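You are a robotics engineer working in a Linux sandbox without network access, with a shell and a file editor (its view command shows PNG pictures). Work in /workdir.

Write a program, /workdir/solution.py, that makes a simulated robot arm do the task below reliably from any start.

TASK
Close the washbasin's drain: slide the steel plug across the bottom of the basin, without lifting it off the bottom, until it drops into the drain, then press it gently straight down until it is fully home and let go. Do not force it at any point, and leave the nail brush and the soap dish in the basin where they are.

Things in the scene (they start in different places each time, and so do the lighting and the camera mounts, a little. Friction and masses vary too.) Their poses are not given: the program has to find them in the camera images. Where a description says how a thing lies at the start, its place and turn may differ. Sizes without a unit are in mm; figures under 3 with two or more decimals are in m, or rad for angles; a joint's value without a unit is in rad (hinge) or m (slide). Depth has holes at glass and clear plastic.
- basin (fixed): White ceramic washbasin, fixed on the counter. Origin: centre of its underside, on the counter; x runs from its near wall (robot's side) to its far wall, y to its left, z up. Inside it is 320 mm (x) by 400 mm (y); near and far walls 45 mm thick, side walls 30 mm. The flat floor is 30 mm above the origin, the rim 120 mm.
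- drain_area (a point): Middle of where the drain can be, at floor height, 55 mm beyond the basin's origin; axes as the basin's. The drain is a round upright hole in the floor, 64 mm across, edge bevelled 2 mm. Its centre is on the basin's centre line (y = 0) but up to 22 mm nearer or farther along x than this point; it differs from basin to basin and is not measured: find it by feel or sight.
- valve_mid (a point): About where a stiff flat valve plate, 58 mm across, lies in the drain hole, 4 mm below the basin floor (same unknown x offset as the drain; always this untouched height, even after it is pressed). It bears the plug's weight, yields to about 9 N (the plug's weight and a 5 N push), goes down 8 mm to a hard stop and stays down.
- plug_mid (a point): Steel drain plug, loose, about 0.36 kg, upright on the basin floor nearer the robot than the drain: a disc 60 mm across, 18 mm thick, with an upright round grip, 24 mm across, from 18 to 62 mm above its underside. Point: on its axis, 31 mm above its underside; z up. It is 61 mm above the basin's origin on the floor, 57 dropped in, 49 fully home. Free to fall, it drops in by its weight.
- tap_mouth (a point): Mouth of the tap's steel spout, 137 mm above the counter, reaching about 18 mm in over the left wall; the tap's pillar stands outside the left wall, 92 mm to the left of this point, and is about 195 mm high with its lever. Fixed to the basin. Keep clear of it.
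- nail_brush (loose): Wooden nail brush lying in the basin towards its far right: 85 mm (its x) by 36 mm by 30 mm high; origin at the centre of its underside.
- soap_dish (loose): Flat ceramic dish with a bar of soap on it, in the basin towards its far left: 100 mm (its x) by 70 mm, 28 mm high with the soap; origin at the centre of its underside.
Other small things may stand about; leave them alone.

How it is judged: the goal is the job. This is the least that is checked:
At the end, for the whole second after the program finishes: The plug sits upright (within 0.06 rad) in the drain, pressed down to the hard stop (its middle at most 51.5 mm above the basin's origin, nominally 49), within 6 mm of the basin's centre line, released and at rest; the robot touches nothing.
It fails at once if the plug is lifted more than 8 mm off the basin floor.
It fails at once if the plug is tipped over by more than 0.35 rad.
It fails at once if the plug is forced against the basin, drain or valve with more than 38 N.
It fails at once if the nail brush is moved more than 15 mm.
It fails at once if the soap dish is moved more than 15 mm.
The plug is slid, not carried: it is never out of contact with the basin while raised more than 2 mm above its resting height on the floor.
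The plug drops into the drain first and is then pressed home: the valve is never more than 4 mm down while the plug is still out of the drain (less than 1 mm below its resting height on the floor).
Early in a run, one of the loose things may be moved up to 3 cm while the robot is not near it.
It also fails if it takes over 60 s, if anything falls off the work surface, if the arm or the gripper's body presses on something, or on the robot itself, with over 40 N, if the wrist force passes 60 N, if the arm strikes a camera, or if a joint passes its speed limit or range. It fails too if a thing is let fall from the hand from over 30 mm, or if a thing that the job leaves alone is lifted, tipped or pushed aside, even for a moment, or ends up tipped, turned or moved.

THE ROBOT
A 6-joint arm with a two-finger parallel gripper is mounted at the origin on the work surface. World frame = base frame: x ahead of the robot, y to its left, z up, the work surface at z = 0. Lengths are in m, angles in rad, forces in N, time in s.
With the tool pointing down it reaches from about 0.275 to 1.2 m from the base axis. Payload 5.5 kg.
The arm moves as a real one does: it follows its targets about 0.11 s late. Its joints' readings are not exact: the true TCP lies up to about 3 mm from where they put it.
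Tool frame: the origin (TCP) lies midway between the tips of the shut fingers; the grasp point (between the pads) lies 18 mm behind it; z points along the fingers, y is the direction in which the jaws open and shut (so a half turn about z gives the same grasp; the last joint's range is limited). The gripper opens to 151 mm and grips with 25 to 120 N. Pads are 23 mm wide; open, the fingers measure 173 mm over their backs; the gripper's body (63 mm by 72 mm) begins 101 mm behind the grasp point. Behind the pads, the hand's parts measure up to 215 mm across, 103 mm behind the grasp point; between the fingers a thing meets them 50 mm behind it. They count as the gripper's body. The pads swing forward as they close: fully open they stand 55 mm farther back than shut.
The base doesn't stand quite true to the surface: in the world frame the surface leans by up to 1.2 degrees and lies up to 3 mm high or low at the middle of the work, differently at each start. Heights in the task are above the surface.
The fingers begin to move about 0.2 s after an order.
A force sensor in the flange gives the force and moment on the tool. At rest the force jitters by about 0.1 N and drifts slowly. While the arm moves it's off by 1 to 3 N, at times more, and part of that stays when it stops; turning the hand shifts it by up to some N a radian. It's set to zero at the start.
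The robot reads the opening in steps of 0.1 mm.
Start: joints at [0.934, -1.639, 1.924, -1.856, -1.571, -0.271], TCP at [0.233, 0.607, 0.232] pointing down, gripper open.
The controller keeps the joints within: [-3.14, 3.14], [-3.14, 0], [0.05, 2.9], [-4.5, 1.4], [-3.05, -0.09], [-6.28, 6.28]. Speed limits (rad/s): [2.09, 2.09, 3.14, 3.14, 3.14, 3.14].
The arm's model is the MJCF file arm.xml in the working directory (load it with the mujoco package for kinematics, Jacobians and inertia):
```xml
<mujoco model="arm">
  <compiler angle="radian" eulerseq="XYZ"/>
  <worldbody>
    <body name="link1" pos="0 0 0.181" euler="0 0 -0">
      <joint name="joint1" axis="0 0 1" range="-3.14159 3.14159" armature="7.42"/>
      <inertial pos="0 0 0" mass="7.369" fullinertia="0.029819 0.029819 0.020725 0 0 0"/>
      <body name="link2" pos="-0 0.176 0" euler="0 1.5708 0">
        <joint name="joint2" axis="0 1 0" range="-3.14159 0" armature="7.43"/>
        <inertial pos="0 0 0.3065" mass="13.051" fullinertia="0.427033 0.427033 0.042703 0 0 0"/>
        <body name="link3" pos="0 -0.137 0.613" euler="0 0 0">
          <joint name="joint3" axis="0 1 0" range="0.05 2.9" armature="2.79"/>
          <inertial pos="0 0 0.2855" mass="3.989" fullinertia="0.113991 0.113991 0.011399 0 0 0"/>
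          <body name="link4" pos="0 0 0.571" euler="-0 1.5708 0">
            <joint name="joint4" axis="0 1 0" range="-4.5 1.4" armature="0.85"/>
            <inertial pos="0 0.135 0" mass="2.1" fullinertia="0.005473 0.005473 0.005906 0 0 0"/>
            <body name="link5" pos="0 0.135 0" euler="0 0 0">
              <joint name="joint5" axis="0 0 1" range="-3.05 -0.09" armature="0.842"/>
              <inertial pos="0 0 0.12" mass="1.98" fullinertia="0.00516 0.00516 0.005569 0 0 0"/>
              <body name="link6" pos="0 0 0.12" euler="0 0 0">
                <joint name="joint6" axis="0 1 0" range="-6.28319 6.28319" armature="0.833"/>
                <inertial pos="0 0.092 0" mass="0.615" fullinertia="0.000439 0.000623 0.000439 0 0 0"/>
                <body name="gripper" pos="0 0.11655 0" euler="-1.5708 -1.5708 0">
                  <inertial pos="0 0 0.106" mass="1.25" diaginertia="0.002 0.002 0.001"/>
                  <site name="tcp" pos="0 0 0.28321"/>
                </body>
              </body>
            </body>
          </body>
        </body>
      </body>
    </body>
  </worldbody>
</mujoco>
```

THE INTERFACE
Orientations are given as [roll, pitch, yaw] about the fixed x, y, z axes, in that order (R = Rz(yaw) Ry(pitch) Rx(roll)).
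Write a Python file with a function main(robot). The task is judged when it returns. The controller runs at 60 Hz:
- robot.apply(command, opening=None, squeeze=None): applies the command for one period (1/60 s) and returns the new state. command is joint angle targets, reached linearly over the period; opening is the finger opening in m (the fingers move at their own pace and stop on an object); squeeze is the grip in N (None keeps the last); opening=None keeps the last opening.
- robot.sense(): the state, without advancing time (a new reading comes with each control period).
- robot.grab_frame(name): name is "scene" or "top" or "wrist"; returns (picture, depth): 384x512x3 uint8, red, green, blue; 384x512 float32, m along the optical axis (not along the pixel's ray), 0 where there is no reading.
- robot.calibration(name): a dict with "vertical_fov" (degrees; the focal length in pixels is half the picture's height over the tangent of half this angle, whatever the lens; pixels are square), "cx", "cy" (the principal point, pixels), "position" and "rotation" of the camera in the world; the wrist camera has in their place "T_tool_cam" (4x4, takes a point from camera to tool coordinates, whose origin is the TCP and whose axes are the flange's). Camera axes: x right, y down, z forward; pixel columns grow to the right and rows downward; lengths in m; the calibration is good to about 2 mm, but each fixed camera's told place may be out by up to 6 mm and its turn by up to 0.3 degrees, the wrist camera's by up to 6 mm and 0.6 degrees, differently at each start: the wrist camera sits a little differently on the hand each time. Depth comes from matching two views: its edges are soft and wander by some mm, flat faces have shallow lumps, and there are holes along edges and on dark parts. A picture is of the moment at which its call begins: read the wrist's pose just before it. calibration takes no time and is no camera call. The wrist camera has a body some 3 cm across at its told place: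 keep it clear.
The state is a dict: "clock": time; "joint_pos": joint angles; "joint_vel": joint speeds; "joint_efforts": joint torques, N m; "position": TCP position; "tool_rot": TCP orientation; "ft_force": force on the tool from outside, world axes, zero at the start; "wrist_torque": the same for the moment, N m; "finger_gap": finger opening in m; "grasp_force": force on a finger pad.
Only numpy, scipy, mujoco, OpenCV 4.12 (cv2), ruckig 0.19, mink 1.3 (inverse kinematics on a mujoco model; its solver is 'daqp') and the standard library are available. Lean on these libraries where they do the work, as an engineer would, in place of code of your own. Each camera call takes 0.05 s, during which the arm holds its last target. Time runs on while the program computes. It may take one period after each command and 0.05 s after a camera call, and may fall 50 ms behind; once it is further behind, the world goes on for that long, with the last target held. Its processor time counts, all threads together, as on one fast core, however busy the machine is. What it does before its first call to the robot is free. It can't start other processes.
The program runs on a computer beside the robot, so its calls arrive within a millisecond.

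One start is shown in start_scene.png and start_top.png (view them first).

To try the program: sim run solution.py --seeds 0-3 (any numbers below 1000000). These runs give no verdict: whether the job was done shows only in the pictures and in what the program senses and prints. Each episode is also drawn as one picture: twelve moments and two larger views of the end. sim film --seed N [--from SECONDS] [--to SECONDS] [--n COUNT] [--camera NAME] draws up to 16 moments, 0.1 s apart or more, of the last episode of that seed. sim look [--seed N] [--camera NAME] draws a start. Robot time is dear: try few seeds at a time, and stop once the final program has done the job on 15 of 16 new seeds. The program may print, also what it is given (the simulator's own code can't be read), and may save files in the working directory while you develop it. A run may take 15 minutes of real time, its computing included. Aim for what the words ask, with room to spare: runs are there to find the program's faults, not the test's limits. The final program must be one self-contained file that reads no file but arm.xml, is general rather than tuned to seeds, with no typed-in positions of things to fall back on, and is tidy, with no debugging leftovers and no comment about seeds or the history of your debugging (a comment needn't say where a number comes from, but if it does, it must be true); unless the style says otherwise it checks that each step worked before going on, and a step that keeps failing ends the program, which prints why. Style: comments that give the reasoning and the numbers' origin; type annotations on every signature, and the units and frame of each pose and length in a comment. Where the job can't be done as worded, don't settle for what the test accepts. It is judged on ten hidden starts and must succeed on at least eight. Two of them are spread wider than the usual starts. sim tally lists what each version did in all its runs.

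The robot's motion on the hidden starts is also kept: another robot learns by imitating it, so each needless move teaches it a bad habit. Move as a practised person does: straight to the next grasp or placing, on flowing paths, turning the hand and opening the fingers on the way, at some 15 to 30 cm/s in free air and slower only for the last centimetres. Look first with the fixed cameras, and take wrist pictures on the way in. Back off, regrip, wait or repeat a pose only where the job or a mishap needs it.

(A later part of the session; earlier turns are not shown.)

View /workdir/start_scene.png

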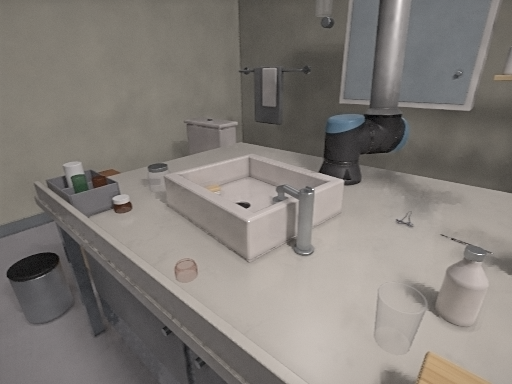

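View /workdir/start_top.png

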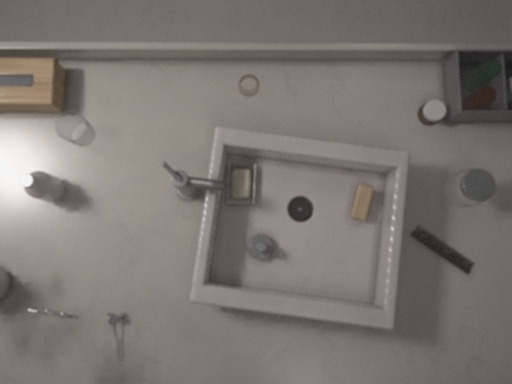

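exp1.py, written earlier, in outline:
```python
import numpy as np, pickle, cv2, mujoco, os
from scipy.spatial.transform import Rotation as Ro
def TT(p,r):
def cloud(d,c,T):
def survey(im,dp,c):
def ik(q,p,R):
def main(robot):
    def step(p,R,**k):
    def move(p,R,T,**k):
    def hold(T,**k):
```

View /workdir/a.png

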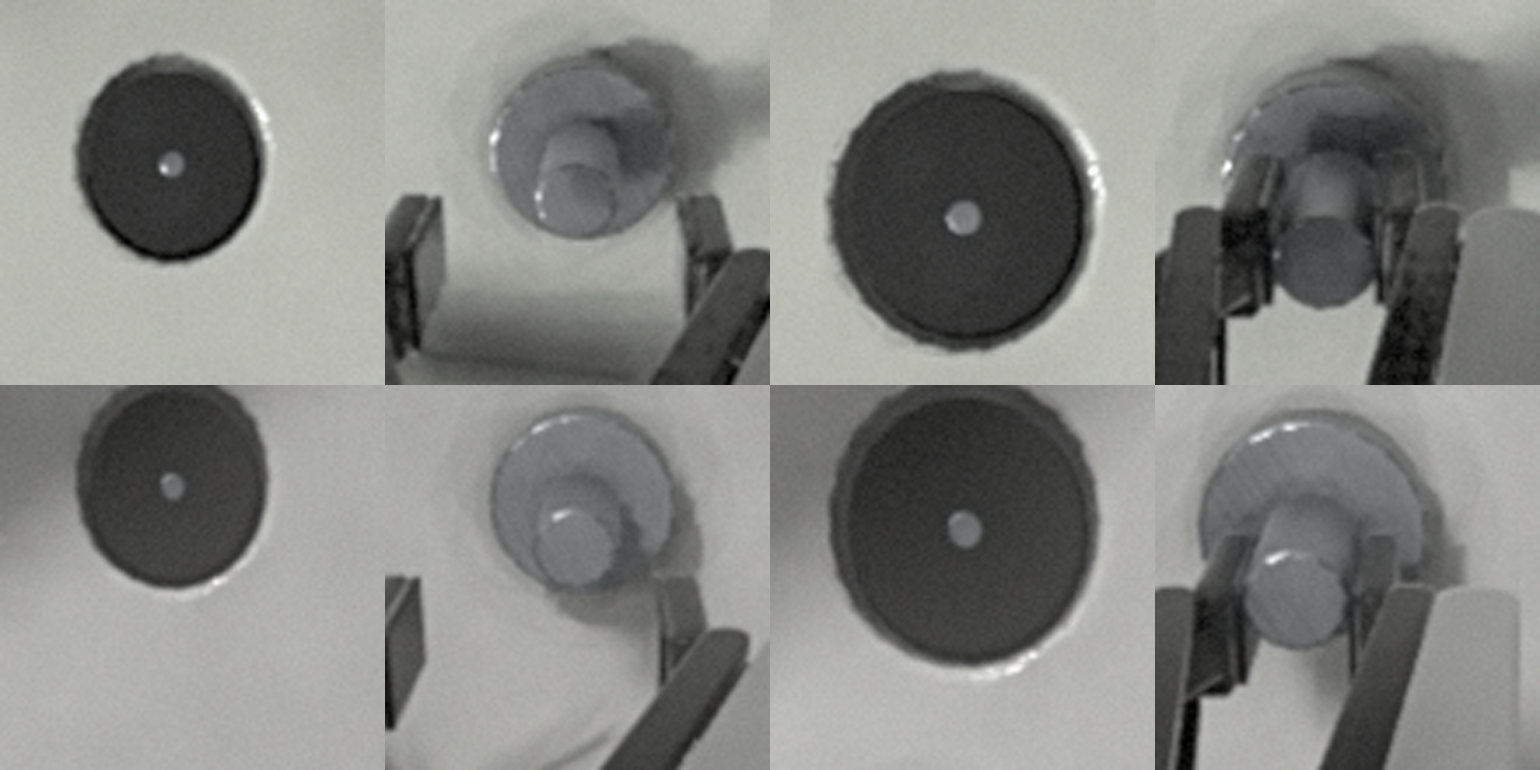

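```bash
cd /workdir; cat > t4.py <<'E'
import numpy as np, pickle, cv2,sys,glob,time
from exp1 import TT,cloud
from scipy.optimize import least_squares
np.set_printoptions(precision=1,suppress=True,linewidth=200)
def circ(P,c0,r=None):
    f=(lambda x:np.hypot(*(P-x[:2]).T)-(x[2] if r is None else r))
    s=least_squares(f,np.r_[c0,.03],loss='cauchy',f_scale=.0007,x_scale=.001); return s.x*1000
for fn in sorted(glob.glob('data/e1*')):
    D=pickle.load(open(fn,'rb')); B=D['B']; c=D['wc']; print(fn,D['plug']*1000,D['drain']*1000)
    for tag,s,im,dp in D['pics'][1:]:
        Tt=np.linalg.inv(B)@TT(s['position'],s['tool_rot']); T=Tt@c['T_tool_cam']
        W=cloud(dp,c,T); rays=cloud(np.ones_like(dp),c,T)-T[:3,3]
        k=(dp>0)&(abs(W[...,0])<.14)&(abs(W[...,1])<.18)&(abs(W[...,2])<.015); S=W[k]; A=np.c_[S[:,:2],np.ones(len(S))]; z=S[:,2]
        for i in range(5):
            p=np.linalg.lstsq(A,z,rcond=None)[0]; r=z-A@p; k=abs(r)<2.5*r.std(); A=A[k];z=z[k]
        h=W[...,2]-W[...,:2]@p[:2]-p[2]; h[dp==0]=np.nan
        def on(H):
            t=(H+p[2]+T[:2,3]@p[:2]-T[2,3])/(rays[...,2]-rays[...,:2]@p[:2]); return T[:2,3]+rays[...,:2]*t[...,None]
        g=Tt[:2,3]
        near=np.hypot(*(W[...,:2]-g).transpose(2,0,1))
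        k=(near<.02)&(abs(h-.062)<.003); top=W[k].mean(0)*1000
        k2=(near<.028)&(abs(h-.018)<.003)
        m=((near<.045)&(h>.010)).astype(np.uint8); m=cv2.morphologyEx(m,cv2.MORPH_CLOSE,np.ones((3,3)))
        fl=cv2.dilate((h<.010).astype(np.uint8)&(1-m),cv2.getStructuringElement(cv2.MORPH_CROSS,(3,3)))
        e=(m>0)&(fl>0)&(h<.024)
        P=on(.015)[e]
        a=circ(P,top[:2]/1000)
        fr=(P-a[:2]/1000)@Tt[:2,0]>0
        b=circ(P[fr],top[:2]/1000,.0295)
        gray=cv2.cvtColor(im,cv2.COLOR_RGB2GRAY).astype(float); F=on(-.002); dd=np.hypot(*(F-D['drain'][:2]).transpose(2,0,1))
        lo=np.median(gray[dd<.02]); hi=np.median(gray[(dd>.04)&(dd<.05)])
        dk=((gray<(lo+hi)/2)&(dd<.05)).astype(np.uint8)
        ct=max(cv2.findContours(dk,cv2.RETR_EXTERNAL,cv2.CHAIN_APPROX_NONE)[0],key=len)[:,0]; ct=ct[ct[:,1]>0]
        o=circ(F[ct[:,1],ct[:,0]],D['drain'][:2])
        ds=np.hypot(*(F-o[:2]/1000).transpose(2,0,1))<.008; w=np.clip(gray[ds]-lo-10,0,30); st=(F[ds]*w[:,None]).sum(0)/w.sum()*1000
        rr=(dd<.045)&(h<-.007); ring=circ(F[rr],D['drain'][:2]) if rr.sum()>10 else None
        G=g*1000
        print('%5s'%tag,'plane',p*1000,'sd %.2f'%(r.std()*1000),'h %.1f %.1f'%(np.median(h[(near<.02)&(abs(h-.062)<.006)])*1000,np.median(h[k2])*1000),'tcp',G,'top',top[:2]-G,'disc',a-np.r_[G,0],'front',b[:2]-G,'| drain',o,'stud',st,'ring',ring,lo,hi)
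E
python t4.py
```

```text
data/e1_560.pkl [-72.9 -18.6  51.4] [67.9  0.1 -6.1]
  220 plane [0.9 2.6 3.1] sd 0.86 h 61.7 17.9 tcp [-72.9 -18.6] top [-4.7 -4.4] disc [-5.3 -3.5 29.2] front [-5.7 -3.2] | drain [61.6 -6.1 31.6] stud [61.2 -6.4] ring [60.4 -6.2 29.6] 52.0 183.0
 0.14 plane [0.5 2.8 3.1] sd 0.77 h 61.7 18.0 tcp [-72.9 -18.6] top [-4.2 -4.3] disc [-5.3 -3.5 29.2] front [-5.4 -3.7] | drain [61.8 -6.3 31.7] stud [61.2 -6.8] ring [60.8 -6.7 29.5] 51.0 181.0
 0.09 plane [0.6 2.9 3. ] sd 0.73 h 61.6 17.9 tcp [-72.9 -18.6] top [-3.5 -4.1] disc [-5.  -4.5 29.2] front [-5.2 -4.4] | drain [61.7 -6.6 31.9] stud [61.2 -7.1] ring [60.8 -6.9 29.8] 51.0 183.0
 open plane [0.5 3.  3. ] sd 0.67 h 61.8 17.9 tcp [-72.9 -18.6] top [-3.7 -4.7] disc [-5.3 -4.8 30. ] front [-4.7 -4.6] | drain [61.7 -6.7 32. ] stud [61.3 -7.5] ring [61.  -7.4 29.6] 50.0 181.0
 grip plane [0.3 3.  2.9] sd 0.67 h 62.0 18.0 tcp [-72.4 -18.5] top [-2.9 -1.8] disc [-4.8 -2.2 29.3] front [-4.9 -2.2] | drain [61.6 -6.8 32. ] stud [61.3 -7.4] ring [60.9 -7.4 29.5] 49.0 179.0
  mid plane [0.6 3.  2.9] sd 0.66 h 62.0 17.9 tcp [-29.6 -12.9] top [-3.2 -1.6] disc [-4.6 -2.  29.4] front [-4.7 -2. ] | drain [61.6 -6.3 32.1] stud [61.5 -6.8] ring [61.2 -6.9 29.6] 53.0 182.0
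  end plane [0.8 3.  2.9] sd 0.65 h 62.0 17.9 tcp [26.1 -5.5] top [-3.  -1.5] disc [-5.8 -2.3 30.1] front [-5.  -2.3] | drain [55.9 -5.9 36.7] stud [61. -6.] ring [62.  -5.9 29.6] 54.0 184.0
data/e1_571.pkl [-79.5  79.7  52. ] [45.6 -1.4 -6.9]
  220 plane [ 1.8 -6.1  7.9] sd 0.86 h 61.6 18.2 tcp [-79.5  79.7] top [ 3.2 -6.2] disc [ 3.4 -6.3 28.7] front [ 3.  -5.6] | drain [47.1 -9.8 31.9] stud [45.9 -9.4] ring [44.9 -8.9 29.4] 64.0 159.0
 0.14 plane [ 1.5 -6.1  7.3] sd 0.78 h 61.4 17.8 tcp [-79.5  79.7] top [ 3.8 -6.9] disc [ 3.3 -7.  28.9] front [ 2.8 -6.5] | drain [47.1 -9.4 32.2] stud [45.7 -9.2] ring [45.  -8.5 29.5] 60.0 165.0
 0.09 plane [ 1.4 -6.3  6.9] sd 0.73 h 61.3 18.0 tcp [-79.5  79.7] top [ 4.2 -7.2] disc [ 2.7 -6.7 29.2] front [ 2.3 -6.7] | drain [46.8 -9.4 32.2] stud [45.5 -9.2] ring [44.8 -8.4 29.4] 56.0 169.0
 open plane [ 1.3 -6.2  6.4] sd 0.68 h 61.3 17.9 tcp [-79.5  79.7] top [ 3.8 -7.1] disc [ 3.2 -6.8 29.4] front [ 3.1 -6.9] | drain [46.3 -9.2 32. ] stud [45.2 -9. ] ring [44.4 -8.2 29.3] 54.0 167.0
 grip plane [ 1.3 -6.2  6.4] sd 0.68 h 61.6 17.9 tcp [-79.1  79.7] top [7.  0.1] disc [ 7.7 -0.7 29.2] front [ 7.4 -0.6] | drain [46.3 -9.3 32.1] stud [45.2 -9. ] ring [44.3 -8.2 29.3] 53.0 165.0
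  mid plane [ 0.9 -6.4  6.3] sd 0.68 h 61.5 17.9 tcp [-40.9  55. ] top [7.1 0. ] disc [ 7.3 -0.6 29.3] front [ 7.1 -0.7] | drain [47.1 -9.3 31.9] stud [45.9 -9.2] ring [45.6 -8.6 29.4] 57.0 156.0
  end plane [ 1.  -6.5  6.2] sd 0.66 h 61.6 17.9 tcp [ 8.5 22.9] top [ 7.4 -0.1] disc [ 7.7 -0.8 29.1] front [ 7.3 -0.8] | drain [47.9 -9.  31. ] stud [46.9 -9.3] ring [47.  -9.3 29.3] 56.0 134.0
```

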